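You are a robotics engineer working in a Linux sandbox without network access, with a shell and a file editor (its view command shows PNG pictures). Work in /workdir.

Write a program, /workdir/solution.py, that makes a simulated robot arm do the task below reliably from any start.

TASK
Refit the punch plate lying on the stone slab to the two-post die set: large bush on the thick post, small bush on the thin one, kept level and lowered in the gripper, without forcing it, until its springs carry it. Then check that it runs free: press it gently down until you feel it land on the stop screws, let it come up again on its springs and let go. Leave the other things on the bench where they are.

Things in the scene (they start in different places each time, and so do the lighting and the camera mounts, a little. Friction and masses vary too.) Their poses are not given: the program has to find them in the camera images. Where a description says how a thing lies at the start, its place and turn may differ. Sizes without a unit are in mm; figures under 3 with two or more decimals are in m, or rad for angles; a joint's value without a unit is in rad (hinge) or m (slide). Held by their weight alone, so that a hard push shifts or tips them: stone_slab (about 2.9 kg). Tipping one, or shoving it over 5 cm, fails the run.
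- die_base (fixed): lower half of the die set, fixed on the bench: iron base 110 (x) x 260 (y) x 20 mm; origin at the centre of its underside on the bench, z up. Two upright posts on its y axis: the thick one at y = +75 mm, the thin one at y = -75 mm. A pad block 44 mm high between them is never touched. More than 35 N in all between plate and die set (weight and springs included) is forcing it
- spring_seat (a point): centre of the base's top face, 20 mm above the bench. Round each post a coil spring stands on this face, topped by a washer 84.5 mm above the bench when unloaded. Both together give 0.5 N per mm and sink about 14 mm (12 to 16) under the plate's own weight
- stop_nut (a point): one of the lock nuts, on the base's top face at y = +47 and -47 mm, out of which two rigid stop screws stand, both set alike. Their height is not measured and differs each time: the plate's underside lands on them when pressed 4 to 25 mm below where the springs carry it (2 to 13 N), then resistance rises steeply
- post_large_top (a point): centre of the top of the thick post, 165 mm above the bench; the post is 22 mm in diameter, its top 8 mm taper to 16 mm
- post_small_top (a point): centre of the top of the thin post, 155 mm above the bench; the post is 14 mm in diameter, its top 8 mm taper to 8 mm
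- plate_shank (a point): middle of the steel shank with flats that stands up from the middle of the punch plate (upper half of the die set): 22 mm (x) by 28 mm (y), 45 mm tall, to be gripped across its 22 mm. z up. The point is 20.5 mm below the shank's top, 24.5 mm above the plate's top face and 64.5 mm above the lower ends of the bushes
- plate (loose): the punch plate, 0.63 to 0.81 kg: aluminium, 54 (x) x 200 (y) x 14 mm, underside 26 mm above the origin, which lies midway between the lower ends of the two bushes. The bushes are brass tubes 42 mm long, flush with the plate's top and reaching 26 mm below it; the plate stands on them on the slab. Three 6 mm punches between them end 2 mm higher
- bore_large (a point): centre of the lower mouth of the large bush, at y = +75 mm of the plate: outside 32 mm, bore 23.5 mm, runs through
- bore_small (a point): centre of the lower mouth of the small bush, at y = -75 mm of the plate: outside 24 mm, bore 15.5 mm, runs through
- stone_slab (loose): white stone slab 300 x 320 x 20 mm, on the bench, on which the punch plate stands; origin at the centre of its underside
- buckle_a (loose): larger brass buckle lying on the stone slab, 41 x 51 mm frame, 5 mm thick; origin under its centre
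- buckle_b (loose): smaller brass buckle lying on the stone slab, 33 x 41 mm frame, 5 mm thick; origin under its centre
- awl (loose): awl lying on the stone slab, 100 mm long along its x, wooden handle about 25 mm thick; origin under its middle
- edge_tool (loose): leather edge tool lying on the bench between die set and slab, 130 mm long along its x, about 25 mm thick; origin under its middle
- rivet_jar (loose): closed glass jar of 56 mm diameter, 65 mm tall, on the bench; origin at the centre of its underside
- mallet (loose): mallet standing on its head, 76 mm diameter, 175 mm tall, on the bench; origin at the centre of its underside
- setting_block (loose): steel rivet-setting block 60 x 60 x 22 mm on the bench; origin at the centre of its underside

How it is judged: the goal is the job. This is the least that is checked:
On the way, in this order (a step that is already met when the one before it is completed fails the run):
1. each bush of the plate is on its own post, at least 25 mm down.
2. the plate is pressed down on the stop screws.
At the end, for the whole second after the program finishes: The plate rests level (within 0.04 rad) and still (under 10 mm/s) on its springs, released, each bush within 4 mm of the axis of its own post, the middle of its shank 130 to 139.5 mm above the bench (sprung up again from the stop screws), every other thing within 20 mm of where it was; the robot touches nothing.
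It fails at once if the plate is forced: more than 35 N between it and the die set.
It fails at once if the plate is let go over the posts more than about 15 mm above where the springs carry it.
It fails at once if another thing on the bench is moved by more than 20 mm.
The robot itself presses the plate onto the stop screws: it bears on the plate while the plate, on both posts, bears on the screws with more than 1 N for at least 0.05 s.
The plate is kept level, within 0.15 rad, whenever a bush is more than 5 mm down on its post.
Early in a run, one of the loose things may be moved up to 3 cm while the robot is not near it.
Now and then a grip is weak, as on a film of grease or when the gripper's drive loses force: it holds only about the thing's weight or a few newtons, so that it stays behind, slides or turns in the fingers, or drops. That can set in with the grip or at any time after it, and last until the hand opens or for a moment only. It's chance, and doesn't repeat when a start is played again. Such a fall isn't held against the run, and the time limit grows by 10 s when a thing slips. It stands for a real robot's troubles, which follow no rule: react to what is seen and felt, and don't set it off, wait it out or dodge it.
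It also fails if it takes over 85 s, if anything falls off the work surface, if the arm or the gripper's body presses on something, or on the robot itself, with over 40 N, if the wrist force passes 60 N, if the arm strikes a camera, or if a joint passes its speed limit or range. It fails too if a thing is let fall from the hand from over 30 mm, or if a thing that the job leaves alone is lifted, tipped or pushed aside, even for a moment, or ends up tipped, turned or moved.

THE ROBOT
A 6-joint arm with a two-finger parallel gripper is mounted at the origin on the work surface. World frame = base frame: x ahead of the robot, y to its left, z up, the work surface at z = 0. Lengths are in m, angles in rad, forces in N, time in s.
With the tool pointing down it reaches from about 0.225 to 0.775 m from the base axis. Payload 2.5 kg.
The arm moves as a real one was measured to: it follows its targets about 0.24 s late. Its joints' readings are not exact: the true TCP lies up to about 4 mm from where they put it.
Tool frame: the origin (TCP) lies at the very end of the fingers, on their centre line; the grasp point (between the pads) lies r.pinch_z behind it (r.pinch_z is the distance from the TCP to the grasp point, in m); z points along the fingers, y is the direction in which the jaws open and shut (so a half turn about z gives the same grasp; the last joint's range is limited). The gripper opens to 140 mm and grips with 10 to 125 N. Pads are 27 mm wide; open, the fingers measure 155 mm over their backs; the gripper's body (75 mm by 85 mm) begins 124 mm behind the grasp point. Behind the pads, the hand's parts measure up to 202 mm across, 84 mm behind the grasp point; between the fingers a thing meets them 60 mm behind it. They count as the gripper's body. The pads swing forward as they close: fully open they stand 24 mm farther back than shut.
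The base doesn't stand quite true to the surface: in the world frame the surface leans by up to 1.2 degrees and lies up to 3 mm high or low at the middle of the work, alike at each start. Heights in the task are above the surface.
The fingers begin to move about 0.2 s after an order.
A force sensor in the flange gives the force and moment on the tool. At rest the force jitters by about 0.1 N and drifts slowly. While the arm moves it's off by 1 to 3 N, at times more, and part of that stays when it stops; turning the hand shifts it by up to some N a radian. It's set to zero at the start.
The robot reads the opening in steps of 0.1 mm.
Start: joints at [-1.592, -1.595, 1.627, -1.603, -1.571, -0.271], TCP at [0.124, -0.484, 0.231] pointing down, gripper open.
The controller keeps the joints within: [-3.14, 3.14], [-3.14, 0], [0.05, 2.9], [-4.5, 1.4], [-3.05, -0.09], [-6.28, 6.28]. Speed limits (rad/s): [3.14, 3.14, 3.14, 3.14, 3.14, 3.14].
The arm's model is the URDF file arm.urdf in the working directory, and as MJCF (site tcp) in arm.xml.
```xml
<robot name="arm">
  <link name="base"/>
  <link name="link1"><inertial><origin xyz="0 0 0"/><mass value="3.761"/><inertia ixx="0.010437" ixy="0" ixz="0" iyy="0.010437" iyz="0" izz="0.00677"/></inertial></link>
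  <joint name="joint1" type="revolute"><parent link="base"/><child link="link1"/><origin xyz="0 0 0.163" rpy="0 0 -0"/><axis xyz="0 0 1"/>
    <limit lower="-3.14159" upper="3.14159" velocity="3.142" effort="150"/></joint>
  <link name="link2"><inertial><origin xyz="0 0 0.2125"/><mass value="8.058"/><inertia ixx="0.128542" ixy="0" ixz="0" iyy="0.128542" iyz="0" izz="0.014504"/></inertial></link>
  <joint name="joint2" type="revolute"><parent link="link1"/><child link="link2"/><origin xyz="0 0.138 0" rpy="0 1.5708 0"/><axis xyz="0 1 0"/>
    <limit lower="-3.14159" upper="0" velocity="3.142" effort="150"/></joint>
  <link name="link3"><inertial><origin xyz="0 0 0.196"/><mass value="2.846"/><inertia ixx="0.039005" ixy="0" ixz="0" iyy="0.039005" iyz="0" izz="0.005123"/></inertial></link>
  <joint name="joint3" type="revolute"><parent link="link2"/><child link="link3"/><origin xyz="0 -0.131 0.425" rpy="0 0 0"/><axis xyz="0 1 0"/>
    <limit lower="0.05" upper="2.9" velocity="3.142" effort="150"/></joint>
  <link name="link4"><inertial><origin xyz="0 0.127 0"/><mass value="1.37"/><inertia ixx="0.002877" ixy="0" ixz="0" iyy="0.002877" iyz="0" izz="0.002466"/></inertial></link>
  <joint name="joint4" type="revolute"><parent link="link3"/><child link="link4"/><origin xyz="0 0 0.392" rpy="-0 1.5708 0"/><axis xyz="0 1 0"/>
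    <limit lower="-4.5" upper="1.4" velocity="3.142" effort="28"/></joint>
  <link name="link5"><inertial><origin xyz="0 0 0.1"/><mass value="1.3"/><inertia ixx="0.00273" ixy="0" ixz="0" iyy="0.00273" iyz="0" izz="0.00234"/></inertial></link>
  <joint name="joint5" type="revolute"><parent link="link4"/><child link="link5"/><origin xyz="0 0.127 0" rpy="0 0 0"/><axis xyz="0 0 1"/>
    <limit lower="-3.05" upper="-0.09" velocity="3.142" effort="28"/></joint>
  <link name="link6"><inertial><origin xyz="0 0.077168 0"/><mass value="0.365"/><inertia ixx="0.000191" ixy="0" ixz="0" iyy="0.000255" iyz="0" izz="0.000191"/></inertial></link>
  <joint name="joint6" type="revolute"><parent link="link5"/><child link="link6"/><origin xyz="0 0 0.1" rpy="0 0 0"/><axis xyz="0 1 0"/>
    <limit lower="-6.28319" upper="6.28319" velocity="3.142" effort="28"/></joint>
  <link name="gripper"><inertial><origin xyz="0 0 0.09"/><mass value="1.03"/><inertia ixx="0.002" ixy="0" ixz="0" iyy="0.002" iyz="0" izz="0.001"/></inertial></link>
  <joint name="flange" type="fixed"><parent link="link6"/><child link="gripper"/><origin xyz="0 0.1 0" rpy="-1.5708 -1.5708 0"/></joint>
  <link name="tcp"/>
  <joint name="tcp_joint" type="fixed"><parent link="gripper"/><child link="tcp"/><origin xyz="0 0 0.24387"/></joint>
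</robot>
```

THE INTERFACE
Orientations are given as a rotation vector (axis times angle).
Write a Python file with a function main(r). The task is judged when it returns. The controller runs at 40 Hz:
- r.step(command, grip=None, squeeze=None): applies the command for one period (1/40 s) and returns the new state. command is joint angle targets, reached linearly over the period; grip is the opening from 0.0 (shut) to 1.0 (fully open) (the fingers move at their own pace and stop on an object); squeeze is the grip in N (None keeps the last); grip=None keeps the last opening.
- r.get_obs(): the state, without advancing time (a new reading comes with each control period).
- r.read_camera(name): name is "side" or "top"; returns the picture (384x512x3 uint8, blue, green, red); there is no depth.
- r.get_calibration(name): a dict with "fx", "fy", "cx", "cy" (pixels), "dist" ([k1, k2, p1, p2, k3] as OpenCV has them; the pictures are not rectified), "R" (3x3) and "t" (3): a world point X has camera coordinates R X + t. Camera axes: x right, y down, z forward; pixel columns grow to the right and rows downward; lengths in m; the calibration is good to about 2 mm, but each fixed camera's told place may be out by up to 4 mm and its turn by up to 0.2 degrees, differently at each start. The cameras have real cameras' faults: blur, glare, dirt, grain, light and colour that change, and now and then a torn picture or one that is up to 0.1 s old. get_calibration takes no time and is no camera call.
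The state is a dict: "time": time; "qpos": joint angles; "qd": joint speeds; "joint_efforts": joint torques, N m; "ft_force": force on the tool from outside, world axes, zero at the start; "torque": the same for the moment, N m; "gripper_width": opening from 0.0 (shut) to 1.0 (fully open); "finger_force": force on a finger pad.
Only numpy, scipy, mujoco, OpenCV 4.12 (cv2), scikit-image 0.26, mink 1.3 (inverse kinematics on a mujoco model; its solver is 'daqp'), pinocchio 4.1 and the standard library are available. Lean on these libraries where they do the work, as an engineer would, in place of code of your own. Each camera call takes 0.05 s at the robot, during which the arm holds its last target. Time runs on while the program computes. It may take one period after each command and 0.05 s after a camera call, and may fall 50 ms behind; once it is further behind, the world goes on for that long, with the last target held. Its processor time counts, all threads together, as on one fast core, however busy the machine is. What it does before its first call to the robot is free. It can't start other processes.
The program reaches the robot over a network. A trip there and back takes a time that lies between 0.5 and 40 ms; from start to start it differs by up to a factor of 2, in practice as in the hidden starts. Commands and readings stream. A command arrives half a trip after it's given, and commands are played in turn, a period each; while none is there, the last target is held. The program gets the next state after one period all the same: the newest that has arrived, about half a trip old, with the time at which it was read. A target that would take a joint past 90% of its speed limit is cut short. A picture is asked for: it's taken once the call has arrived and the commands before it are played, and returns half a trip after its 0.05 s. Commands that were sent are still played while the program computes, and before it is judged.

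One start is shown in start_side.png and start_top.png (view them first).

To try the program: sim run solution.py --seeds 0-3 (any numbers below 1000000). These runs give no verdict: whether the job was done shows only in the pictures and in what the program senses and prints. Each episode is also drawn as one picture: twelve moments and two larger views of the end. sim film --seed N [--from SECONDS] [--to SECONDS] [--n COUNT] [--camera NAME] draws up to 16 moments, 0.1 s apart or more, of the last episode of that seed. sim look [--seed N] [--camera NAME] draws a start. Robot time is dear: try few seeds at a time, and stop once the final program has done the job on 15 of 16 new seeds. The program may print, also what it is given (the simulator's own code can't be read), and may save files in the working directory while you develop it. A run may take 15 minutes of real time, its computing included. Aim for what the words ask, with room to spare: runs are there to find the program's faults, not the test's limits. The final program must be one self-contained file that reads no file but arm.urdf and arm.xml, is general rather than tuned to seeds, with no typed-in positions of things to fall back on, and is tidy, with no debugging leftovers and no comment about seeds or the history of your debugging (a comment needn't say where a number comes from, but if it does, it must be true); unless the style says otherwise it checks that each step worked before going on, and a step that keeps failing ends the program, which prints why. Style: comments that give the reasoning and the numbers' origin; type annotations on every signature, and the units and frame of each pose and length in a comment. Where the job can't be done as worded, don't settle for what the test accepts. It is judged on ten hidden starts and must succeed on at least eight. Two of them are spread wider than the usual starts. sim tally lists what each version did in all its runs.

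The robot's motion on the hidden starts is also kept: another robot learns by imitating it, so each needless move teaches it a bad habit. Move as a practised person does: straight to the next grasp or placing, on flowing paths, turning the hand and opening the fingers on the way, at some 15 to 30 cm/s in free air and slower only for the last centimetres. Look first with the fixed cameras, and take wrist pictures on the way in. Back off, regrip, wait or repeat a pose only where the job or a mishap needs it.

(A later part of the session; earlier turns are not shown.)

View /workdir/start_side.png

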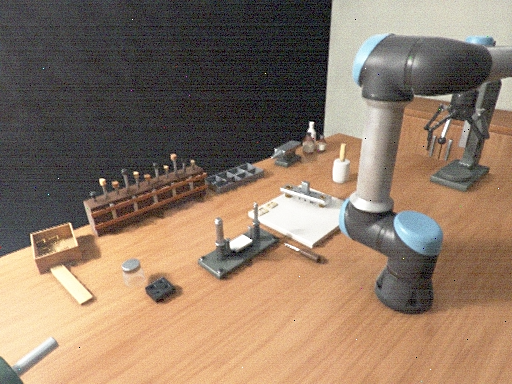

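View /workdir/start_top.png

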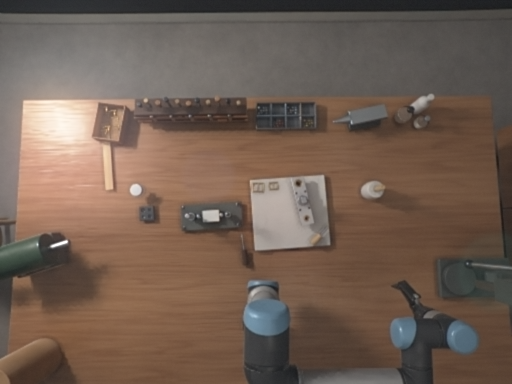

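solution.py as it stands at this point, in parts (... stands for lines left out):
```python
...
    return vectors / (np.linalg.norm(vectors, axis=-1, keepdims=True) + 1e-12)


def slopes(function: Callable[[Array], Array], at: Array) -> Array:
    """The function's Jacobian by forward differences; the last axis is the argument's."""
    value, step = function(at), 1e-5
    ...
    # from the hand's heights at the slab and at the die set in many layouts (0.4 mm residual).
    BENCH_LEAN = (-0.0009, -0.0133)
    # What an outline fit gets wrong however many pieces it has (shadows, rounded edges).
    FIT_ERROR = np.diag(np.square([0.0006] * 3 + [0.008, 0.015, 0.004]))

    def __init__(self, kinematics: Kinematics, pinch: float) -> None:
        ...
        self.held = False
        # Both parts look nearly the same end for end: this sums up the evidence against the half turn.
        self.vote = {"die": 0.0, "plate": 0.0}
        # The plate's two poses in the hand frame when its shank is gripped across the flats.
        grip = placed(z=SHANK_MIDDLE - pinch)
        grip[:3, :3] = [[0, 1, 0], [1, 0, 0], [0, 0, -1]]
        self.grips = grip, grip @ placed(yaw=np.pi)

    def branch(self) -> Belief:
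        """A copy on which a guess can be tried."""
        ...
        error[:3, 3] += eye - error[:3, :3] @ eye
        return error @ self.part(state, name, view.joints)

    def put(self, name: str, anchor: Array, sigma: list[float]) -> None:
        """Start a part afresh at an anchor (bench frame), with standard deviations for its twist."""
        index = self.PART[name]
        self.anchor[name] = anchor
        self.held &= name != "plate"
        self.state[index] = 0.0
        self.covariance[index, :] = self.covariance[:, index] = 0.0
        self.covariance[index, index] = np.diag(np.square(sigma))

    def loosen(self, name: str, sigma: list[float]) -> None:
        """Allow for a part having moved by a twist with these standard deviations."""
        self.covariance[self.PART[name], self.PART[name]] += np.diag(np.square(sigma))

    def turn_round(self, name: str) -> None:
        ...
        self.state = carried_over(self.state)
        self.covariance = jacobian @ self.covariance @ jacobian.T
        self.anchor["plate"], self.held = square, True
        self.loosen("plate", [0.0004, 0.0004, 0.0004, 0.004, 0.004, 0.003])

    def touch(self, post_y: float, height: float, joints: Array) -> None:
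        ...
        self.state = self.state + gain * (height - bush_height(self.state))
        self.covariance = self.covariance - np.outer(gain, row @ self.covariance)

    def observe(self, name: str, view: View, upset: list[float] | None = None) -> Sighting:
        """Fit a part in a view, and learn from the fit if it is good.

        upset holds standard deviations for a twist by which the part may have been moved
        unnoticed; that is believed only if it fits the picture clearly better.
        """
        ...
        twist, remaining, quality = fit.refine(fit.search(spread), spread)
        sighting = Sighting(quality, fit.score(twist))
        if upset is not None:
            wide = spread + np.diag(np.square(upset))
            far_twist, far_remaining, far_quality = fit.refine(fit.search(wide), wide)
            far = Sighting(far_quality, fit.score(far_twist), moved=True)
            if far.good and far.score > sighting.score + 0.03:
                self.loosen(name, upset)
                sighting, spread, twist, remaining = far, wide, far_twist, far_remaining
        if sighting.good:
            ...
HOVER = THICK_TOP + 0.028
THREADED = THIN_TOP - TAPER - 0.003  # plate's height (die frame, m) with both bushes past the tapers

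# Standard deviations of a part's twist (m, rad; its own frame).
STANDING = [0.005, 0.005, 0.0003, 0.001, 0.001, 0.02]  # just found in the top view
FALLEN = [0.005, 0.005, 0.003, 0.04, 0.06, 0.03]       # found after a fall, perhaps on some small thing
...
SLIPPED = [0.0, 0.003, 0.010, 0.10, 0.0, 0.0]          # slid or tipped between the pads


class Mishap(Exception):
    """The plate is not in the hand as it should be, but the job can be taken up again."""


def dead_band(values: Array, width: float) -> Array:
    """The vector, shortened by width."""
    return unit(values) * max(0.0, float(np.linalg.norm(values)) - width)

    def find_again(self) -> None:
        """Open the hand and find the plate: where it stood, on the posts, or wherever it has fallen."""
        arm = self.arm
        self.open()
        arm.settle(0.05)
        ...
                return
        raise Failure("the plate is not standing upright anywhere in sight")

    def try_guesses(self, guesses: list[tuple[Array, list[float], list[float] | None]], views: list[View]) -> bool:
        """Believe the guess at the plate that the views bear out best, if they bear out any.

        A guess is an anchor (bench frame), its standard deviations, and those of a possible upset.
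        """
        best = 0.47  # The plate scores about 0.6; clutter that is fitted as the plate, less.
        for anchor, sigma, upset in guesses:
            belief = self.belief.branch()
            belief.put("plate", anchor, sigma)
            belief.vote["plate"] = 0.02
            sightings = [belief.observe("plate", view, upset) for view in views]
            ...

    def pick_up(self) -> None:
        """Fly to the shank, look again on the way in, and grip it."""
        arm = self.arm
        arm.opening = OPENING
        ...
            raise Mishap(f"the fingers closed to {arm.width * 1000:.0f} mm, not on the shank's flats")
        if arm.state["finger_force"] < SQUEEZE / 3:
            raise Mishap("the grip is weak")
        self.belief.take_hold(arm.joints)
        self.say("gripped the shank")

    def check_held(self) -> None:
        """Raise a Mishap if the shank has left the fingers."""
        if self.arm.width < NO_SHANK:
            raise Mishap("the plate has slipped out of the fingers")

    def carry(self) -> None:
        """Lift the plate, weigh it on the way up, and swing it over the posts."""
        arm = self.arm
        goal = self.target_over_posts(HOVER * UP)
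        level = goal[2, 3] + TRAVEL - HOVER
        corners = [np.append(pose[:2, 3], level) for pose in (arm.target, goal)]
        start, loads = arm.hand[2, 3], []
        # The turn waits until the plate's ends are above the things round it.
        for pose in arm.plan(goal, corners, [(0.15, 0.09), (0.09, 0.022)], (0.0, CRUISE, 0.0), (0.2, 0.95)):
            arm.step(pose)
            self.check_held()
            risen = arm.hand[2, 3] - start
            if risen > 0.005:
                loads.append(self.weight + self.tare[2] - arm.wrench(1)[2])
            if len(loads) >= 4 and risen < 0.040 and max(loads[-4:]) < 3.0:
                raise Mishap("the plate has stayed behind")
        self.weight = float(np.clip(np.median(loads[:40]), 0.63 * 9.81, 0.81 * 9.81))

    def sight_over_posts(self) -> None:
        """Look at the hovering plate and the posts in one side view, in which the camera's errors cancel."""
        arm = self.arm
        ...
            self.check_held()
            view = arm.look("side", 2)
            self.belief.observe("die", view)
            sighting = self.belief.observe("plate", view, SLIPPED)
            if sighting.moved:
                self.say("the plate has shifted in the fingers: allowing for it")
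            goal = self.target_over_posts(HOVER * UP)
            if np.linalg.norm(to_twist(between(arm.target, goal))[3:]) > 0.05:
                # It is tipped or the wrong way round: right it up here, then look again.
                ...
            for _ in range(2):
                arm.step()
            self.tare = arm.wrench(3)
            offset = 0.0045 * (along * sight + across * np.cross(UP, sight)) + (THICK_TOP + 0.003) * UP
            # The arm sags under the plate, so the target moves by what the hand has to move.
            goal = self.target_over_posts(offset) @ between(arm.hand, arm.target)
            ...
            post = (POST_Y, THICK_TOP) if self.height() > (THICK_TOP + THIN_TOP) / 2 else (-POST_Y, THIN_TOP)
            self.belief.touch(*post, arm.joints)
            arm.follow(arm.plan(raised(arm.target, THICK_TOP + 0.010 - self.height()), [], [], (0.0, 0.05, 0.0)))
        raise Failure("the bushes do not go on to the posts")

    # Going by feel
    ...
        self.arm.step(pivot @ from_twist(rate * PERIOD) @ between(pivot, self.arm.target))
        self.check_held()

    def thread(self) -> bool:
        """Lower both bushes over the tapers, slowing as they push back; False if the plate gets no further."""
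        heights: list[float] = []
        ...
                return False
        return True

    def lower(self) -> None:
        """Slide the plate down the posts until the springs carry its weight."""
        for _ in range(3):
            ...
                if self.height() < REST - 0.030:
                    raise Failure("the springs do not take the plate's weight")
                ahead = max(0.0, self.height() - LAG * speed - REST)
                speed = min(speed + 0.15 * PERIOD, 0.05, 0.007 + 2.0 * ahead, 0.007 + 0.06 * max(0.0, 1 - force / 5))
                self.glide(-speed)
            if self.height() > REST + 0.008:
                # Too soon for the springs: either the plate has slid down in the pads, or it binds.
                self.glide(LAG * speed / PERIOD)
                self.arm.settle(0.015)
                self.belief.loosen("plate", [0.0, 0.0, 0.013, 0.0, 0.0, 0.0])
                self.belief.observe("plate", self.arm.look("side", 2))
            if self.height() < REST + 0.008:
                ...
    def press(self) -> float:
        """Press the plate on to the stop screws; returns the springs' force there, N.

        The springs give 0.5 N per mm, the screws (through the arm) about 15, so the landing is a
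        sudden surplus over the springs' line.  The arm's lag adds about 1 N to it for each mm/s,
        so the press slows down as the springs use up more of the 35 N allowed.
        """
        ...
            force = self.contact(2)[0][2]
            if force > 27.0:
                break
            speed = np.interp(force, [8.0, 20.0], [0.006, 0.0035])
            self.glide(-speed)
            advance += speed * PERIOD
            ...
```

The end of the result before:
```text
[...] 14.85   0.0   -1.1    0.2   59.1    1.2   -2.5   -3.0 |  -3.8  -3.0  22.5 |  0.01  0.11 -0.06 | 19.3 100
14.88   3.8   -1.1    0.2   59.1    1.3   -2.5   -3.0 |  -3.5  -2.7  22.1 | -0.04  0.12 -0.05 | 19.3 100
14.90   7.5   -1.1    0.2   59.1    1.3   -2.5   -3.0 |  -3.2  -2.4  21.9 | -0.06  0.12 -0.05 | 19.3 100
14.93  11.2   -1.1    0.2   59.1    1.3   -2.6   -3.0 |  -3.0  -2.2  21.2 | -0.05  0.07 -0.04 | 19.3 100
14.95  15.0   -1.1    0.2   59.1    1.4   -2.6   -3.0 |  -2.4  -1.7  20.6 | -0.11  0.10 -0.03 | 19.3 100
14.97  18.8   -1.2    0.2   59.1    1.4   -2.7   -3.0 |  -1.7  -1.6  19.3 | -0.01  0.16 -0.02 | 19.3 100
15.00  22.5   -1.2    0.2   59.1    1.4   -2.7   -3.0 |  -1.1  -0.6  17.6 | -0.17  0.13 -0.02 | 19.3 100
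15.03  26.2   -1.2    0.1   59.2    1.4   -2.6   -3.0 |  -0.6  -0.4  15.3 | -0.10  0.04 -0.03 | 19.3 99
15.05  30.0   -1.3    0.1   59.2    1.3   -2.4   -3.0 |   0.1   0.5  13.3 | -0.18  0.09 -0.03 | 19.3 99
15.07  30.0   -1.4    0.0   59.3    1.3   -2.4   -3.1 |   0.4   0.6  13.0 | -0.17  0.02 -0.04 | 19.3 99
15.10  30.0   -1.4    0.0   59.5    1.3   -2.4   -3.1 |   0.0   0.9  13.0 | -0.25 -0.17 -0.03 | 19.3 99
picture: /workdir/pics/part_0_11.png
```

```bash
cd /workdir; cat > dev/lg.py <<'E'
import sys,pickle,numpy as np; sys.path.insert(0,'/workdir')
from solution import *
np.set_printoptions(precision=1,suppress=True,linewidth=200,floatmode='fixed')
K=Kinematics(); L=pickle.load(open(f'dev/runs/{sys.argv[1]}.pkl','rb'))['log']
st=[e for e in L if e[0]=='step' and float(sys.argv[3])<=e[1]['time']<=float(sys.argv[4])]
for e in st[::int(sys.argv[2])]:
    o=e[1]; print('%5.2f'%o['time'],K.hand(o['qpos'])[:3,3]*1e3,o['ft_force'],o['torque']*100,'%.1f %.0f'%(o['gripper_width']*140,o['finger_force']),'%.2f'%e[3])
E
python dev/lg.py 369751 2 2.8 8
python - <<'E'
import pickle,cv2,numpy as np
L=pickle.load(open('dev/runs/369751.pkl','rb'))['log']; P=[e[1] for e in L if e[0]=='pic' and e[2]=='side']
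cv2.imwrite('/tmp/a.png',np.hstack([cv2.resize(P[i][160:250,150:250],None,fx=6,fy=6,interpolation=2) for i in (3,5,7)]))
E
```

View /tmp/a.png

```text
 2.80 [ 366.7 -320.9   72.6] [ 0.7 -0.9  0.2] [-0.2  1.6 -0.8] 52.0 0 0.37
 2.85 [ 366.6 -320.9   70.1] [-0.2 -0.2  0.3] [-0.0  2.5 -0.4] 52.0 0 0.37
 2.90 [ 366.7 -320.9   68.3] [-0.1 -0.1  0.6] [-1.6  1.8 -0.1] 52.0 0 0.00
 2.95 [ 366.6 -320.9   67.0] [-0.2 -0.1  0.6] [-0.3  1.7 -0.3] 52.0 0 0.00
 3.00 [ 366.6 -320.8   66.1] [-0.2  0.2  0.4] [0.2 1.8 1.1] 52.0 0 0.00
 3.05 [ 366.6 -320.8   65.6] [-0.2  0.1  0.5] [-0.4  2.0 -0.8] 52.0 0 0.00
 3.10 [ 366.6 -320.9   65.2] [-0.2 -0.1  0.2] [-0.6  2.8  0.1] 44.1 0 0.00
 3.15 [ 366.6 -320.9   64.9] [-0.3  0.1  0.3] [-0.1  1.7 -1.2] 31.7 0 0.00
 3.20 [ 366.9 -320.9   64.9] [-11.3   2.6  22.6] [ 96.6 298.8  -1.7] 20.4 60 0.00
 3.25 [ 366.8 -321.2   65.2] [-1.2  0.9  9.0] [34.6 40.7 -1.4] 19.4 98 0.00
 3.30 [ 366.9 -321.2   65.2] [-1.5  1.3 10.1] [51.2 50.4 -2.0] 19.4 98 0.00
 3.35 [ 366.9 -321.3   65.2] [-1.5  1.3 10.0] [51.2 50.4 -1.8] 19.4 98 0.00
 3.40 [ 366.9 -321.2   65.2] [ 0.8 -1.3  1.6] [-39.5 -36.2  -2.8] 19.4 98 0.00
 3.45 [ 366.7 -320.9   65.3] [ 0.1 -0.2 -2.7] [-6.1 -3.4 -0.2] 21.1 34 0.00
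 3.50 [ 366.6 -320.7   66.1] [ 0.3  0.0 -1.8] [ -0.3 -12.3  -1.5] 21.4 22 0.00
 3.55 [ 366.5 -320.7   67.8] [-0.3 -0.2 -1.4] [ 0.7 -9.9 -0.6] 21.4 20 0.00
 3.60 [ 366.5 -320.6   70.5] [ 0.0 -0.5 -2.2] [ 2.1 -7.1 -0.1] 21.4 19 0.00
 3.65 [ 366.5 -320.7   74.4] [-0.2  0.7 -1.8] [ 0.4 -1.5 -0.9] 21.4 17 0.00
 3.70 [ 366.4 -320.4   79.3] [-1.0  1.2 -8.1] [9.0 6.3 0.2] 18.0 105 0.00
 3.75 [ 366.4 -320.5   85.8] [-0.4  0.6 -8.6] [-0.4  3.9  0.1] 18.0 105 0.00
 3.80 [ 366.5 -320.6   93.8] [-0.5 -0.1 -9.4] [-3.1  3.7 -0.1] 18.0 105 0.00
 3.85 [ 366.6 -320.7  103.1] [ 0.7  0.2 -8.3] [-4.4  3.8  0.3] 18.0 105 0.00
 3.90 [ 366.8 -320.6  113.8] [ 0.4  0.1 -9.3] [-7.6  4.2 -0.6] 18.0 105 0.00
 3.95 [ 367.1 -320.3  125.4] [-0.2  0.7 -7.1] [-9.6  3.3 -1.2] 18.0 105 0.00
 4.00 [ 367.4 -319.6  137.7] [ 0.7 -0.1 -7.0] [-11.4   3.9   0.2] 18.0 105 0.00
 4.05 [ 367.8 -318.4  150.5] [-0.5 -0.1 -7.0] [-13.2   3.6  -1.0] 18.0 105 0.00
 4.10 [ 368.3 -316.5  163.5] [-0.1 -1.9 -7.8] [-16.1   4.6  -0.4] 18.0 105 0.00
 4.15 [ 369.0 -313.8  176.6] [-1.5 -1.7 -7.8] [-18.4   7.0  -0.5] 18.0 105 0.00
 4.20 [ 369.8 -310.2  189.5] [-1.6 -0.9 -8.2] [-22.5   6.0  -0.5] 18.0 105 0.00
 4.25 [ 370.9 -305.5  202.1] [-1.0  0.0 -7.5] [-24.0   7.1  -1.7] 18.0 105 0.00
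 4.30 [ 372.2 -299.4  213.9] [-1.0 -1.0 -8.5] [-26.2   7.9  -0.8] 18.0 105 0.00
 4.35 [ 373.8 -292.1  224.7] [ 1.0 -1.8 -6.1] [-23.2   6.8  -1.8] 18.0 105 0.00
 4.40 [ 375.6 -283.5  234.0] [ 0.2 -0.6 -5.3] [-20.4   5.9  -0.6] 18.0 105 0.00
 4.45 [ 377.7 -273.9  241.7] [-0.6 -0.2 -5.0] [-15.1   4.8  -2.0] 18.0 105 0.00
 4.50 [ 379.8 -263.6  247.5] [-0.6 -1.4 -5.3] [-8.7  4.1 -1.6] 18.0 105 0.00
 4.55 [ 382.0 -252.8  251.8] [-1.2 -0.1 -5.9] [-4.9  3.0  0.2] 18.0 105 0.00
 4.60 [ 384.3 -241.8  254.8] [-1.0  0.6 -5.7] [-1.4  2.3 -0.6] 18.0 105 0.00
 4.65 [ 386.5 -230.8  256.8] [-0.2 -0.3 -6.5] [-0.7  1.5 -0.2] 18.0 105 0.00
 4.70 [ 388.7 -219.9  258.1] [-0.5 -0.2 -7.1] [-1.5  1.5 -0.8] 18.0 105 0.00
 4.75 [ 390.9 -209.1  259.0] [ 0.4  0.9 -7.6] [0.7 0.5 0.1] 18.0 105 0.00
 4.80 [ 393.0 -198.5  259.6] [ 0.1  0.4 -6.2] [-0.7 -0.8 -0.7] 18.0 105 0.00
 4.85 [ 395.2 -188.2  260.1] [ 0.9 -0.2 -6.5] [ 0.1 -0.8  0.2] 18.0 105 0.00
 4.90 [ 397.3 -178.0  260.3] [-0.2  0.4 -6.9] [ 0.1 -0.5 -0.4] 18.0 105 0.00
 4.95 [ 399.3 -168.0  260.5] [ 2.0 -1.1 -7.5] [-0.5  0.3 -0.4] 18.0 105 0.00
 5.00 [ 401.3 -158.2  260.6] [ 1.1 -2.5 -6.8] [0.1 0.6 0.1] 18.0 105 0.00
 5.05 [ 403.3 -148.6  260.7] [ 0.1 -1.4 -6.5] [-1.2 -1.5 -0.4] 18.0 105 0.00
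 5.10 [ 405.2 -139.1  260.7] [-0.3  0.1 -5.9] [-0.5 -1.8  0.4] 18.0 105 0.00
 5.15 [ 407.2 -129.7  260.7] [ 0.6  0.9 -5.8] [-0.9 -1.7  1.1] 18.0 105 0.00
 5.20 [ 409.1 -120.5  260.7] [ 1.7  0.6 -7.1] [-0.0 -3.0  1.4] 18.0 105 0.00
 5.25 [ 411.0 -111.4  260.7] [ 1.3 -0.6 -6.3] [-0.4 -2.8 -0.3] 18.0 105 0.00
 5.30 [ 412.8 -102.3  260.7] [ 1.1 -0.4 -6.5] [-1.2 -2.7  0.4] 18.0 105 0.00
 5.35 [414.7 -93.4 260.8] [ 1.9  1.1 -6.5] [-1.5 -3.8  0.3] 18.0 105 0.00
 5.40 [416.5 -84.5 260.7] [ 2.0  0.3 -6.0] [-1.6 -2.6  0.1] 18.0 105 0.00
 5.45 [418.4 -75.7 260.8] [ 2.0  0.6 -6.9] [-1.1 -2.3  0.4] 18.0 105 0.00
 5.50 [420.2 -66.9 260.7] [ 2.7  0.7 -6.8] [-0.9 -1.8  1.2] 18.0 105 0.00
 5.55 [422.0 -58.2 260.8] [ 2.5  1.3 -6.4] [-1.4 -2.2  0.4] 18.0 105 0.00
 5.60 [423.8 -49.5 260.8] [ 1.4  0.2 -6.5] [-0.5 -2.6  0.1] 18.0 105 0.00
 5.65 [425.6 -40.8 260.7] [ 2.0  1.5 -8.0] [-0.3 -3.1  0.4] 18.0 105 0.00
 5.70 [427.4 -32.1 260.7] [ 1.1 -1.1 -7.1] [-0.5 -2.6 -0.5] 18.0 105 0.00
 5.75 [429.2 -23.4 260.7] [ 1.1 -0.4 -6.6] [-1.9 -3.4 -0.5] 18.0 105 0.00
 5.80 [431.1 -14.7 260.8] [ 2.2 -0.6 -7.2] [ 0.1 -2.1  0.4] 18.0 105 0.00
 5.85 [432.9  -6.0 260.8] [ 2.3 -0.3 -6.3] [-0.3 -2.4 -0.7] 18.0 105 0.00
 5.90 [434.7   2.8 260.8] [ 2.9  1.7 -6.4] [-0.4 -2.7 -0.4] 18.0 105 0.00
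 5.95 [436.6  11.5 260.8] [ 2.9  1.0 -6.9] [-1.4 -2.0  0.3] 18.0 105 0.00
 6.00 [438.4  20.4 260.8] [ 2.6  1.1 -7.7] [-1.1 -2.3 -1.3] 18.0 105 0.00
 6.05 [440.3  29.3 260.8] [ 2.2  0.5 -7.3] [-0.5 -1.4  1.1] 18.0 105 0.00
 6.10 [442.2  38.3 260.8] [ 1.7  1.3 -5.8] [-1.0 -2.2 -1.1] 18.0 105 0.00
 6.15 [444.1  47.4 260.8] [ 3.1  1.7 -5.8] [-0.8 -0.4 -0.6] 18.0 105 0.00
 6.20 [446.0  56.6 260.8] [ 2.1  2.0 -6.4] [-0.7 -1.3 -0.1] 18.0 105 0.00
 6.25 [448.0  65.9 260.8] [ 2.4  1.4 -7.6] [-1.4 -1.1  0.3] 18.0 105 0.00
 6.30 [450.0  75.3 260.8] [ 2.4  1.5 -7.5] [-1.5 -0.6 -0.8] 18.0 105 0.00
 6.35 [452.0  84.9 260.8] [ 2.3  0.5 -7.7] [-0.9 -0.4 -1.1] 18.0 105 0.00
 6.40 [454.1  94.7 260.8] [ 2.0  2.0 -7.1] [-2.1  0.4 -1.2] 18.0 105 0.00
 6.45 [456.2 104.7 260.8] [ 1.2  1.8 -7.4] [-3.6  0.6 -0.9] 18.0 105 0.00
 6.50 [458.3 114.8 260.9] [ 0.4  2.6 -7.7] [-2.7  0.6 -0.2] 18.0 105 0.00
 6.55 [460.6 125.3 260.9] [ 2.0  3.0 -6.8] [-3.8  2.0 -0.9] 18.0 105 0.00
 6.60 [462.8 135.9 260.9] [ 1.6  3.4 -6.8] [-4.3  1.2 -0.1] 18.0 105 0.00
 6.65 [465.2 146.9 260.9] [ 2.3  3.3 -6.8] [-4.7  1.4 -1.0] 18.0 105 0.00
 6.70 [467.6 158.2 260.9] [ 2.2  3.2 -8.3] [-6.2  3.3 -0.3] 18.0 105 0.00
 6.75 [470.1 169.8 261.0] [ 1.8  3.4 -5.5] [-5.2  2.2 -1.4] 18.0 105 0.00
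 6.80 [472.7 181.7 260.9] [ 2.3  3.0 -8.1] [-5.0  3.3 -0.5] 18.0 105 0.00
 6.85 [475.3 194.0 260.7] [ 1.6  3.6 -6.3] [-1.5  2.1 -0.1] 18.0 105 0.00
 6.90 [477.9 206.3 260.2] [ 2.8  2.3 -5.5] [ 5.6  0.2 -0.9] 18.0 105 0.00
 6.95 [480.4 218.3 259.5] [ 3.0  3.2 -6.3] [10.6 -1.4  0.2] 18.0 105 0.00
 7.00 [482.8 229.8 258.3] [ 2.1  4.1 -6.2] [16.8 -2.8 -0.6] 18.0 105 0.00
 7.05 [484.9 240.3 256.7] [ 1.7  4.3 -6.2] [20.0 -3.2 -1.6] 18.0 105 0.00
 7.10 [486.7 249.7 254.7] [ 1.1  3.9 -5.8] [24.9 -3.9 -0.5] 18.0 105 0.00
 7.15 [488.2 257.6 252.2] [ 1.8  4.9 -6.0] [29.1 -3.8 -2.1] 18.0 105 0.00
 7.20 [489.3 263.9 249.5] [ 1.9  4.3 -6.6] [28.8 -2.7 -1.2] 18.0 105 0.00
 7.25 [490.1 268.7 246.9] [ 2.3  4.7 -6.6] [23.5 -1.1 -1.4] 18.0 105 0.00
 7.30 [490.6 272.1 244.6] [ 1.6  3.5 -7.0] [18.2 -1.6 -0.9] 18.0 105 0.00
 7.35 [491.0 274.6 242.8] [ 1.7  4.0 -7.7] [14.0 -0.9 -0.6] 18.0 105 0.00
 7.40 [491.3 276.2 241.4] [ 1.5  3.9 -7.1] [ 9.9  0.5 -1.6] 18.0 105 0.00
 7.45 [491.5 277.3 240.5] [ 1.4  3.6 -6.6] [ 7.8  0.4 -0.8] 18.0 105 0.00
 7.50 [491.6 278.1 239.8] [ 1.6  3.5 -6.7] [ 4.5  1.5 -2.0] 18.0 105 0.00
 7.55 [491.7 278.6 239.4] [ 1.4  3.2 -6.5] [ 2.6  1.8 -1.9] 18.0 105 0.00
 7.60 [491.8 278.9 239.1] [ 1.5  3.0 -6.5] [ 2.9  1.4 -2.0] 18.0 105 0.00
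 7.77 [491.9 279.4 238.7] [ 1.7  3.0 -6.4] [ 1.6  2.1 -3.1] 18.0 105 0.00
 7.82 [491.9 279.5 238.7] [ 1.6  3.1 -6.5] [ 1.5  3.5 -1.7] 18.0 105 0.00
 7.87 [491.9 279.5 238.6] [ 1.6  2.9 -6.7] [ 1.3  3.0 -1.4] 18.0 105 0.00
 7.92 [492.0 279.5 238.6] [ 1.4  3.0 -6.9] [ 0.5  4.0 -1.0] 18.0 105 0.00
 7.97 [492.1 279.6 238.6] [ 1.5  3.6 -6.4] [ 1.1  1.9 -1.1] 18.0 105 0.00
```

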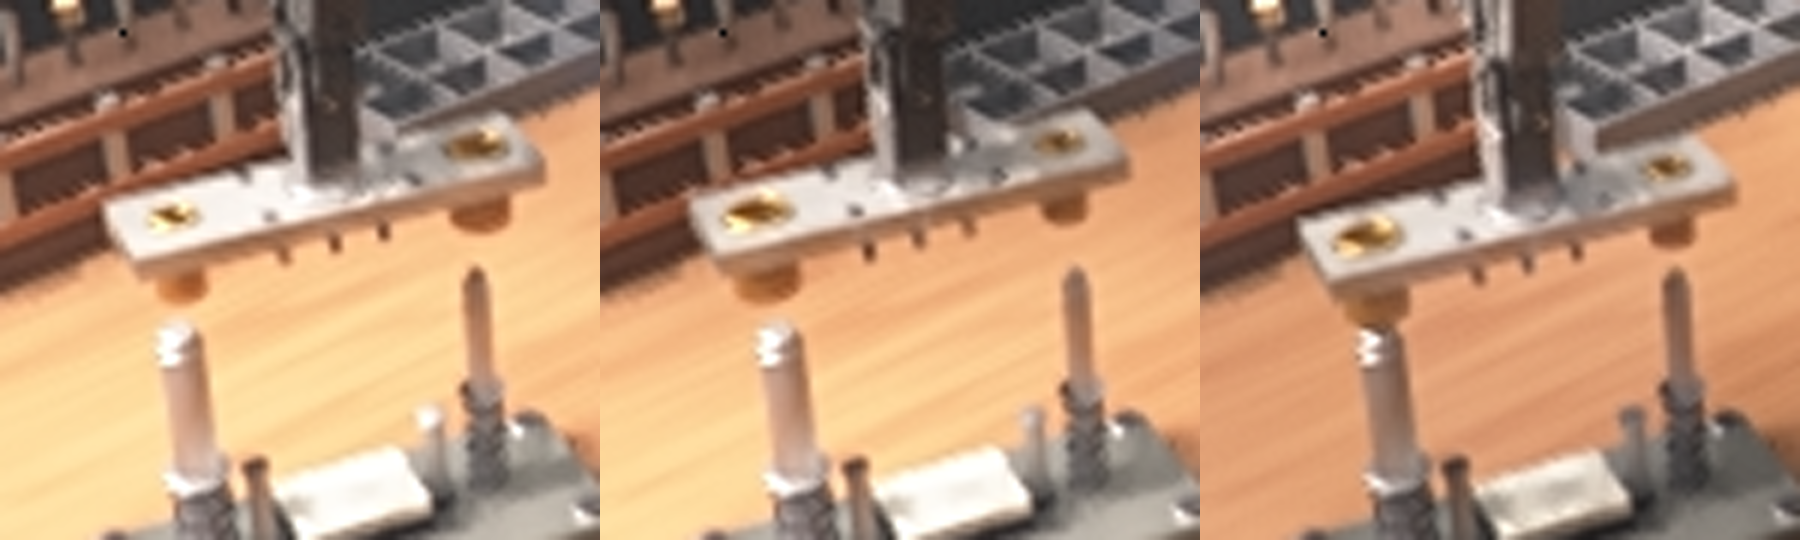

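```bash
cd /workdir; python - <<'E'
s=open('solution.py').read()
def rep(a,b,n=1):
    global s
    assert s.count(a)>=1,a
    s=s.replace(a,b)
def cut(a,b,new):
    global s
    i=s.index(a);j=s.index(b,i); s=s[:i]+new+s[j:]
# covariances instead of lists of standard deviations
rep('''def slopes(''','''def scatter(sigma: list[float], pivot: float = 0.0) -> Array:
    """A twist's covariance from its standard deviations (m, rad), for turns about a point at a height (m)."""
    root = np.diag(sigma)
    root[0, 4], root[1, 3] = -pivot * sigma[4], pivot * sigma[3]
    return root @ root.T


def slopes(''')
rep("FIT_ERROR = np.diag(np.square([0.0006] * 3 + [0.008, 0.015, 0.004]))","FIT_ERROR = scatter([0.0006, 0.0006, 0.0006, 0.008, 0.015, 0.004])")
rep("anchor: Array, sigma: list[float]) -> None:","anchor: Array, spread: Array) -> None:")
rep("with standard deviations for its twist.","with a covariance for its twist.")
rep("self.covariance[index, index] = np.diag(np.square(sigma))","self.covariance[index, index] = spread")
rep("def loosen(self, name: str, sigma: list[float])","def loosen(self, name: str, spread: Array)")
rep("by a twist with these standard deviations.","by a twist with this covariance.")
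rep("+= np.diag(np.square(sigma))","+= spread")
rep('[0.0004, 0.0004, 0.0004, 0.004, 0.004, 0.003])','scatter([0.0004, 0.0004, 0.0004, 0.004, 0.004, 0.003]))')
rep("upset: list[float] | None = None","upset: Array | None = None")
rep("upset holds standard deviations for a twist","upset is the covariance of a twist")
rep("wide = spread + np.diag(np.square(upset))","wide = spread + upset")
rep('''            if far.good and far.score > sighting.score + 0.03:
''','''            # A fit that strains the belief (chi-square far above its usual 10 or less) is no fit either.
            strain = twist @ np.linalg.solve(spread, twist) - far_twist @ np.linalg.solve(wide, far_twist)
            if far.good and (far.score > sighting.score + 0.03 or (strain > 16 and far.score > sighting.score - 0.01)):
''')
cut("# Standard deviations of a part's twist","\n\nclass Mishap",'''# Covariances of a part's twist (m, rad; its own frame).
STANDING = scatter([0.005, 0.005, 0.0003, 0.001, 0.001, 0.02])  # just found in the top view
FALLEN = scatter([0.005, 0.005, 0.003, 0.04, 0.06, 0.03])       # after a fall, perhaps on some small thing
ON_POSTS = scatter([0.0005, 0.0005, 0.006, 0.015, 0.015, 0.005])
SHOVED = scatter([0.013, 0.013, 0.0, 0.0, 0.0, 0.08])           # pushed by up to 3 cm
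SLIPPED = scatter([0.0, 0.002, 0.012, 0.08, 0.0, 0.0], pivot=SHANK_MIDDLE)  # slid or tipped between the pads
MISJUDGED = scatter([0.006, 0.006, 0.006, 0.01, 0.0, 0.005])    # a bush has missed its post
''')
rep("guesses: list[tuple[Array, list[float], list[float] | None]]","guesses: list[tuple[Array, Array, Array | None]]")
rep("its standard deviations, and those of a possible upset","its covariance, and that of a possible upset")
rep("for anchor, sigma, upset in guesses","for anchor, spread, upset in guesses"); rep('belief.put("plate", anchor, sigma)','belief.put("plate", anchor, spread)')
rep('self.belief.loosen("plate", [0.0, 0.0, 0.013, 0.0, 0.0, 0.0])','self.belief.loosen("plate", scatter([0.0, 0.0, 0.013, 0.0, 0.0, 0.0]))')
rep('''in the hand

    def run(''','''in the hand
        self.held_width = 0.0        # the pads' gap on the firmly held shank, m
        self.slipped = False         # the grip has given way since the plate was last seen

    def run(''')
rep('''        self.belief.take_hold(arm.joints)
''','''        self.belief.take_hold(arm.joints)
        self.held_width, self.slipped = arm.width, False
''')
cut("    def check_held(","    def carry(",'''    def check_held(self) -> None:
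        """Note a slip, and raise a Mishap if the shank has left the fingers.

        A firm grip keeps its force and, within 0.2 mm, its width; the width changes when the
        shank slides along the pads, as the fingers then give differently.
        """
        arm = self.arm
        if arm.width < NO_SHANK:
            raise Mishap("the plate has slipped out of the fingers")
        if arm.state["finger_force"] < SQUEEZE / 2 or abs(arm.width - self.held_width) > 0.0005:
            self.slipped = True

    def load(self, count: int) -> float:
        """How much of the plate's weight (N) the hand carries, over the last readings."""
        return float(self.weight + self.tare[2] - self.arm.wrench(count)[2])

''')
cut("        start, loads = arm.hand[2, 3], []","        self.weight = float",'''        gripped_at, loads = arm.target, []
        # The turn waits until the plate's ends are above the things round it.
        for pose in arm.plan(goal, corners, [(0.15, 0.09), (0.09, 0.022)], (0.0, CRUISE, 0.0), (0.2, 0.95)):
            arm.step(pose)
            self.check_held()
            travelled = arm.hand[:3, 3] - gripped_at[:3, 3]
            if travelled[2] > 0.005:
                loads.append(self.load(1))
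            stayed_behind = len(loads) >= 4 and travelled[2] < 0.040 and max(loads[-4:]) < 3.0
            # Further on, the posts are as near a safe place for a slipping plate as the slab is.
            if stayed_behind or (self.slipped and np.hypot(*travelled[:2]) < 0.04):
                self.put_back(gripped_at)
                raise Mishap("the grip gave way in the lift")
''')
cut("    def sight_over_posts(","        arm = self.arm",'''    def put_back(self, gripped_at: Array) -> None:
        """Stand the plate where it was gripped (hand pose, world frame), however far it has slid in the pads."""
        arm = self.arm
        if arm.target[2, 3] > gripped_at[2, 3] + 0.035:  # It cannot slide further and still be held.
            above = raised(gripped_at, 0.035)
            corner = np.append(above[:2, 3], (above[2, 3] + arm.target[2, 3]) / 2)
            arm.follow(arm.plan(above, [corner], [(0.05, 0.05)], (0.0, 0.15, 0.0), turning=(0.0, 0.7)))
        for pose in arm.plan(gripped_at, [], [], (0.0, 0.015, 0.0)):
            arm.step(pose)
            self.check_held()
            if arm.hand[2, 3] > pose[2, 3] and self.load(2) < 1.5:
                arm.step(arm.hand)
                return

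    def sight_over_posts(self) -> None:
        """Look at the hovering plate and the posts in one side view, in which the camera's errors cancel."""
''')
rep('''            sighting = self.belief.observe("plate", view, SLIPPED)
            if sighting.moved:
                self.say("the plate has shifted in the fingers: allowing for it")
''','''            if self.slipped:
                self.belief.loosen("plate", SLIPPED)
            sighting = self.belief.observe("plate", view, None if self.slipped else SLIPPED)
            if self.slipped or sighting.moved:
                self.say("the plate has shifted in the fingers: allowing for it")
            self.held_width, self.slipped = arm.width, False
''')
cut("            offset = 0.0045 *","        raise Failure(\"the bushes do not",'''            offset = 0.0045 * (along * sight + across * np.cross(UP, sight)) + (THICK_TOP + 0.005) * UP
            # The arm sags under the plate, so the target moves by what the hand has to move.
            if self.thread(self.target_over_posts(offset) @ between(arm.hand, arm.target)):
                self.say("both bushes are on their posts")
                return
            self.say("a bush stands on the top of its post: lifting off to look again")
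            arm.step(raised(arm.target, max(0.0, arm.hand[2, 3] + 0.001 - arm.target[2, 3])))
            rise = max(THICK_TOP - self.height(), 0.0) + 0.008
            arm.follow(arm.plan(raised(arm.target, rise), [], [], (0.03, 0.05, 0.0)))
''')
cut("    def thread(","    def lower(",'''    def thread(self, start: Array) -> bool:
        """Lower both bushes over the tapers by way of a target (world frame); False if they get no further."""
        arm = self.arm
        corner = np.append(start[:2, 3], (start[2, 3] + arm.target[2, 3]) / 2)
        approach = arm.plan(start, [corner], [(0.02, 0.01)], (0.0, 0.05, 0.014), turning=(0.0, 0.6))
        heights: list[float] = []
        last_free = arm.joints
        while self.height() > THREADED:
            force, _ = self.contact(1)
            aside = np.linalg.norm(force[:2])
            if force[2] < 2.0:
                last_free = arm.joints
            if force[2] > max(5.0, 2.2 * aside):
                # A taper would push aside; a flat top pushes straight up, and tells the bush's
                # height, which is what the side view lacks to place it exactly.
                post = (POST_Y, THICK_TOP) if self.height() > (THICK_TOP + THIN_TOP) / 2 else (-POST_Y, THIN_TOP)
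                self.belief.loosen("plate", MISJUDGED)
                self.belief.touch(*post, last_free)
                return False
            if force[2] < 4.0 and (pose := next(approach, None)) is not None:
                arm.step(pose)
                self.check_held()
                continue
            approach = iter(())
            self.glide(-0.014 * np.clip((6.0 - force[2] - 0.4 * aside) / 5.0, -0.4, 1.0))
            heights.append(self.height())
            if len(heights) > 80 and heights[-80] - heights[-1] < 0.001:  # wedged for 2 s
                self.belief.loosen("plate", MISJUDGED)
                return False
        return True

''')
rep('''                speed = min(speed + 0.15 * PERIOD, 0.05, 0.007''','''                fastest = 0.02 if self.slipped else 0.05  # A plate that has slid meets the springs early.
                speed = min(speed + 0.15 * PERIOD, fastest, 0.007''')
rep("np.interp(force, [8.0, 20.0], [0.006, 0.0035])","np.interp(force, [8.0, 14.0, 20.0], [0.006, 0.004, 0.0026])")
rep("the screws (through the arm) about 15, so","the screws (through the arm) 10 to 20, so")
rep("adds about 1 N to it for each mm/s","adds 1 to 2 N to it for each mm/s")
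open('solution.py','w').write(s)
E
cat > dev/r4.py <<'E'
import sys; sys.path.insert(0,'dev')
import pickle,glob,os,numpy as np
sys.path.insert(0,'/workdir')
from solution import *
import solution as S
np.set_printoptions(precision=1,suppress=True,linewidth=200,floatmode='fixed')
K=Kinematics()
for f in sorted(glob.glob('dev/runs*/*.pkl'),key=os.path.getmtime):
    L=pickle.load(open(f,'rb'))['log']; cams={e[2]:Camera(e[2],e[1]) for e in L if e[0]=='cal'}
    V=[];cur=[]
    for e in L:
        if e[0]=='pic': cur.append(e)
        elif e[0]=='obs' and cur: V.append((e[1]['time'],View(cams[cur[0][2]],np.mean([c[1] for c in cur],0,dtype='f4'),e[1]['qpos']))); cur=[]
    st=[e[1] for e in L if e[0]=='step']; g=next(i for i,e in enumerate(st) if e['finger_force']>60)+3; tg=st[g]['time']
    pre=[v for t,v in V if t<tg]; post=[v for t,v in V if t>tg]
    d,p=find_die(pre[0]),find_plate(pre[0],.02); b=Belief(K,.0188)
    b.put('die',placed(*d.place[:2],0,d.place[2]),STANDING); b.put('plate',placed(*p.place[:2],.02,p.place[2]),STANDING); b.vote['plate']=.3*p.margin
    for v in pre[:2]:
        for n in('die','plate'): b.observe(n,v)
    q=pre[0].joints; ob=lambda n:between(b.bench(b.state),b.part(b.state,n,q)); stood,die=ob('plate'),ob('die')
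    def gs(v):
        o=[]
        for a,sp,u in [(stood,STANDING,SHOVED)]+[(raised(die,h),ON_POSTS,None) for h in np.arange(REST,THIN_TOP,.02)]:
            c=b.branch(); c.put('plate',a,sp); c.vote['plate']=.02; s=c.observe('plate',v,u); o.append((s.score,s.quality))
        o=np.array(o); i=2+o[2:,0].argmax(); return ' '.join('%.2f/%.2f'%tuple(x) for x in o[[0,1,i]])
    out=gs(pre[2])+' | '+gs(post[0])+' | '+(gs(post[-1]) if len(post)>1 else ' '*29)
    b.observe('plate',pre[2]); b.take_hold(st[g]['qpos']); b.observe('die',post[0]); s=b.observe('plate',post[0],SLIPPED)
    print('%7s'%os.path.basename(f)[:-4],out,s.moved,b.state[27:33]*1e3)
E
OMP_NUM_THREADS=1 python dev/r4.py
```

```text
 353405 0.67/0.71 0.39/0.28 0.39/0.29 | 0.13/0.05 0.40/0.25 0.46/0.33 | 0.12/0.05 0.52/0.47 0.50/0.50 False [ 0.0 -0.3 -1.6  2.8 -0.6 -0.1]
 143624 0.63/0.66 0.37/0.27 0.37/0.28 | 0.29/0.18 0.38/0.30 0.43/0.39 | 0.28/0.14 0.55/0.58 0.57/0.57 False [ 0.1  4.4 -0.5 -2.4 -0.4  0.1]
  22367 0.65/0.58 0.35/0.26 0.39/0.21 | 0.25/0.08 0.34/0.29 0.48/0.26 |                               False [ 0.1  6.3 -1.4  2.5 -0.2  0.2]
 213869 0.64/0.59 0.40/0.32 0.39/0.28 | 0.23/0.13 0.38/0.35 0.47/0.26 | 0.19/0.12 0.56/0.57 0.57/0.55 False [ 0.0 -3.5  0.5  2.4 -0.4 -0.3]
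 235626 0.59/0.65 0.37/0.34 0.47/0.36 | 0.42/0.34 0.35/0.32 0.44/0.21 | 0.28/0.31 0.48/0.45 0.47/0.33 False [ 0.1 -0.3 -1.8  8.6 -0.4 -0.1]
 263597 0.61/0.62 0.36/0.34 0.32/0.22 | 0.18/0.05 0.37/0.33 0.42/0.24 | 0.17/0.06 0.47/0.49 0.46/0.47 False [-0.1 -4.1 -0.7  6.3 -0.6  0.2]
  18264 0.63/0.58 0.36/0.27 0.35/0.24 | 0.26/0.04 0.37/0.26 0.42/0.27 | 0.26/0.04 0.53/0.56 0.54/0.56 False [ 0.1 -3.5 -2.7 -4.2 -0.6 -0.2]
 205560 0.68/0.65 0.36/0.20 0.44/0.31 | 0.17/0.07 0.34/0.24 0.49/0.30 | 0.17/0.09 0.49/0.49 0.49/0.51 False [ 0.0 -0.0 -0.5  1.5  0.4  0.1]
  90534 0.63/0.48 0.38/0.36 0.40/0.22 | 0.20/0.08 0.36/0.24 0.44/0.34 | 0.19/0.11 0.55/0.59 0.53/0.43 False [ 0.1 -1.1 -1.5 14.4 -0.3  0.1]
 315755 0.63/0.58 0.37/0.27 0.47/0.32 | 0.09/0.01 0.37/0.24 0.49/0.40 | 0.09/0.02 0.50/0.49 0.50/0.32 False [ 0.1 -0.3 -1.0 -7.5 -0.2 -0.8]
  55286 0.64/0.44 0.37/0.29 0.45/0.29 | 0.36/0.13 0.39/0.33 0.50/0.33 |                               False [  0.1  -1.8  -0.8 -19.1  -0.0  -0.5]
 369751 0.00/0.00 0.36/0.25 0.39/0.23 | 0.32/0.13 0.36/0.35 0.65/0.47 |                               False [-0.0  0.8 -3.8  2.4  0.1 -0.8]
 101194 0.65/0.65 0.35/0.29 0.50/0.37 | 0.36/0.15 0.35/0.28 0.48/0.35 | 0.36/0.14 0.45/0.45 0.46/0.30 False [ 0.1  1.1  1.0 -0.2 -0.3 -0.2]
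 280204 0.69/0.73 0.35/0.31 0.38/0.17 | 0.31/0.05 0.34/0.32 0.43/0.37 | 0.32/0.09 0.51/0.53 0.50/0.32 False [ 0.1 -0.8  0.7  3.9 -0.6 -0.3]
  22367 0.64/0.59 0.35/0.30 0.38/0.26 | 0.25/0.07 0.36/0.29 0.43/0.36 | 0.25/0.11 0.57/0.58 0.58/0.55 False [ 0.2  6.2 -0.3  2.7 -0.3  0.1]
  55286 0.65/0.45 0.37/0.29 0.46/0.30 | 0.32/0.12 0.38/0.32 0.46/0.36 | 0.35/0.17 0.49/0.55 0.50/0.56 False [ 0.1 -1.1 -0.7  2.0 -0.2 -0.6]
  15899 0.67/0.70 0.37/0.26 0.43/0.30 | 0.17/0.06 0.36/0.25 0.44/0.24 | 0.17/0.07 0.53/0.62 0.55/0.61 False [ 0.0 -0.3 -0.7  1.3 -0.1  0.1]
 285919 0.67/0.52 0.36/0.25 0.46/0.30 | 0.30/0.16 0.39/0.28 0.49/0.32 | 0.30/0.16 0.52/0.56 0.52/0.57 False [-0.0 -1.0 -0.9  1.3 -0.7 -0.2]
 369751 0.00/0.00 0.34/0.26 0.37/0.32 | 0.30/0.17 0.35/0.15 0.41/0.30 | 0.31/0.21 0.56/0.56 0.56/0.56 False [ 0.2 -2.5 -1.1 -2.4  0.6 -0.7]
 310831 0.57/0.55 0.38/0.35 0.48/0.42 | 0.30/0.19 0.38/0.28 0.47/0.32 | 0.30/0.17 0.49/0.51 0.50/0.53 False [ 0.0  1.7 -1.3 -1.7  0.2 -0.1]
 420158 0.69/0.56 0.38/0.27 0.45/0.32 | 0.01/0.00 0.39/0.40 0.48/0.33 | 0.01/0.00 0.49/0.49 0.48/0.49 False [-0.0 -4.7 -1.3 -3.4 -1.1 -0.3]
 225706 0.65/0.54 0.33/0.32 0.44/0.30 | 0.22/0.12 0.33/0.25 0.47/0.35 | 0.25/0.13 0.48/0.54 0.49/0.54 False [-0.0 -0.9 -1.0 -2.7  0.3 -0.1]
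```

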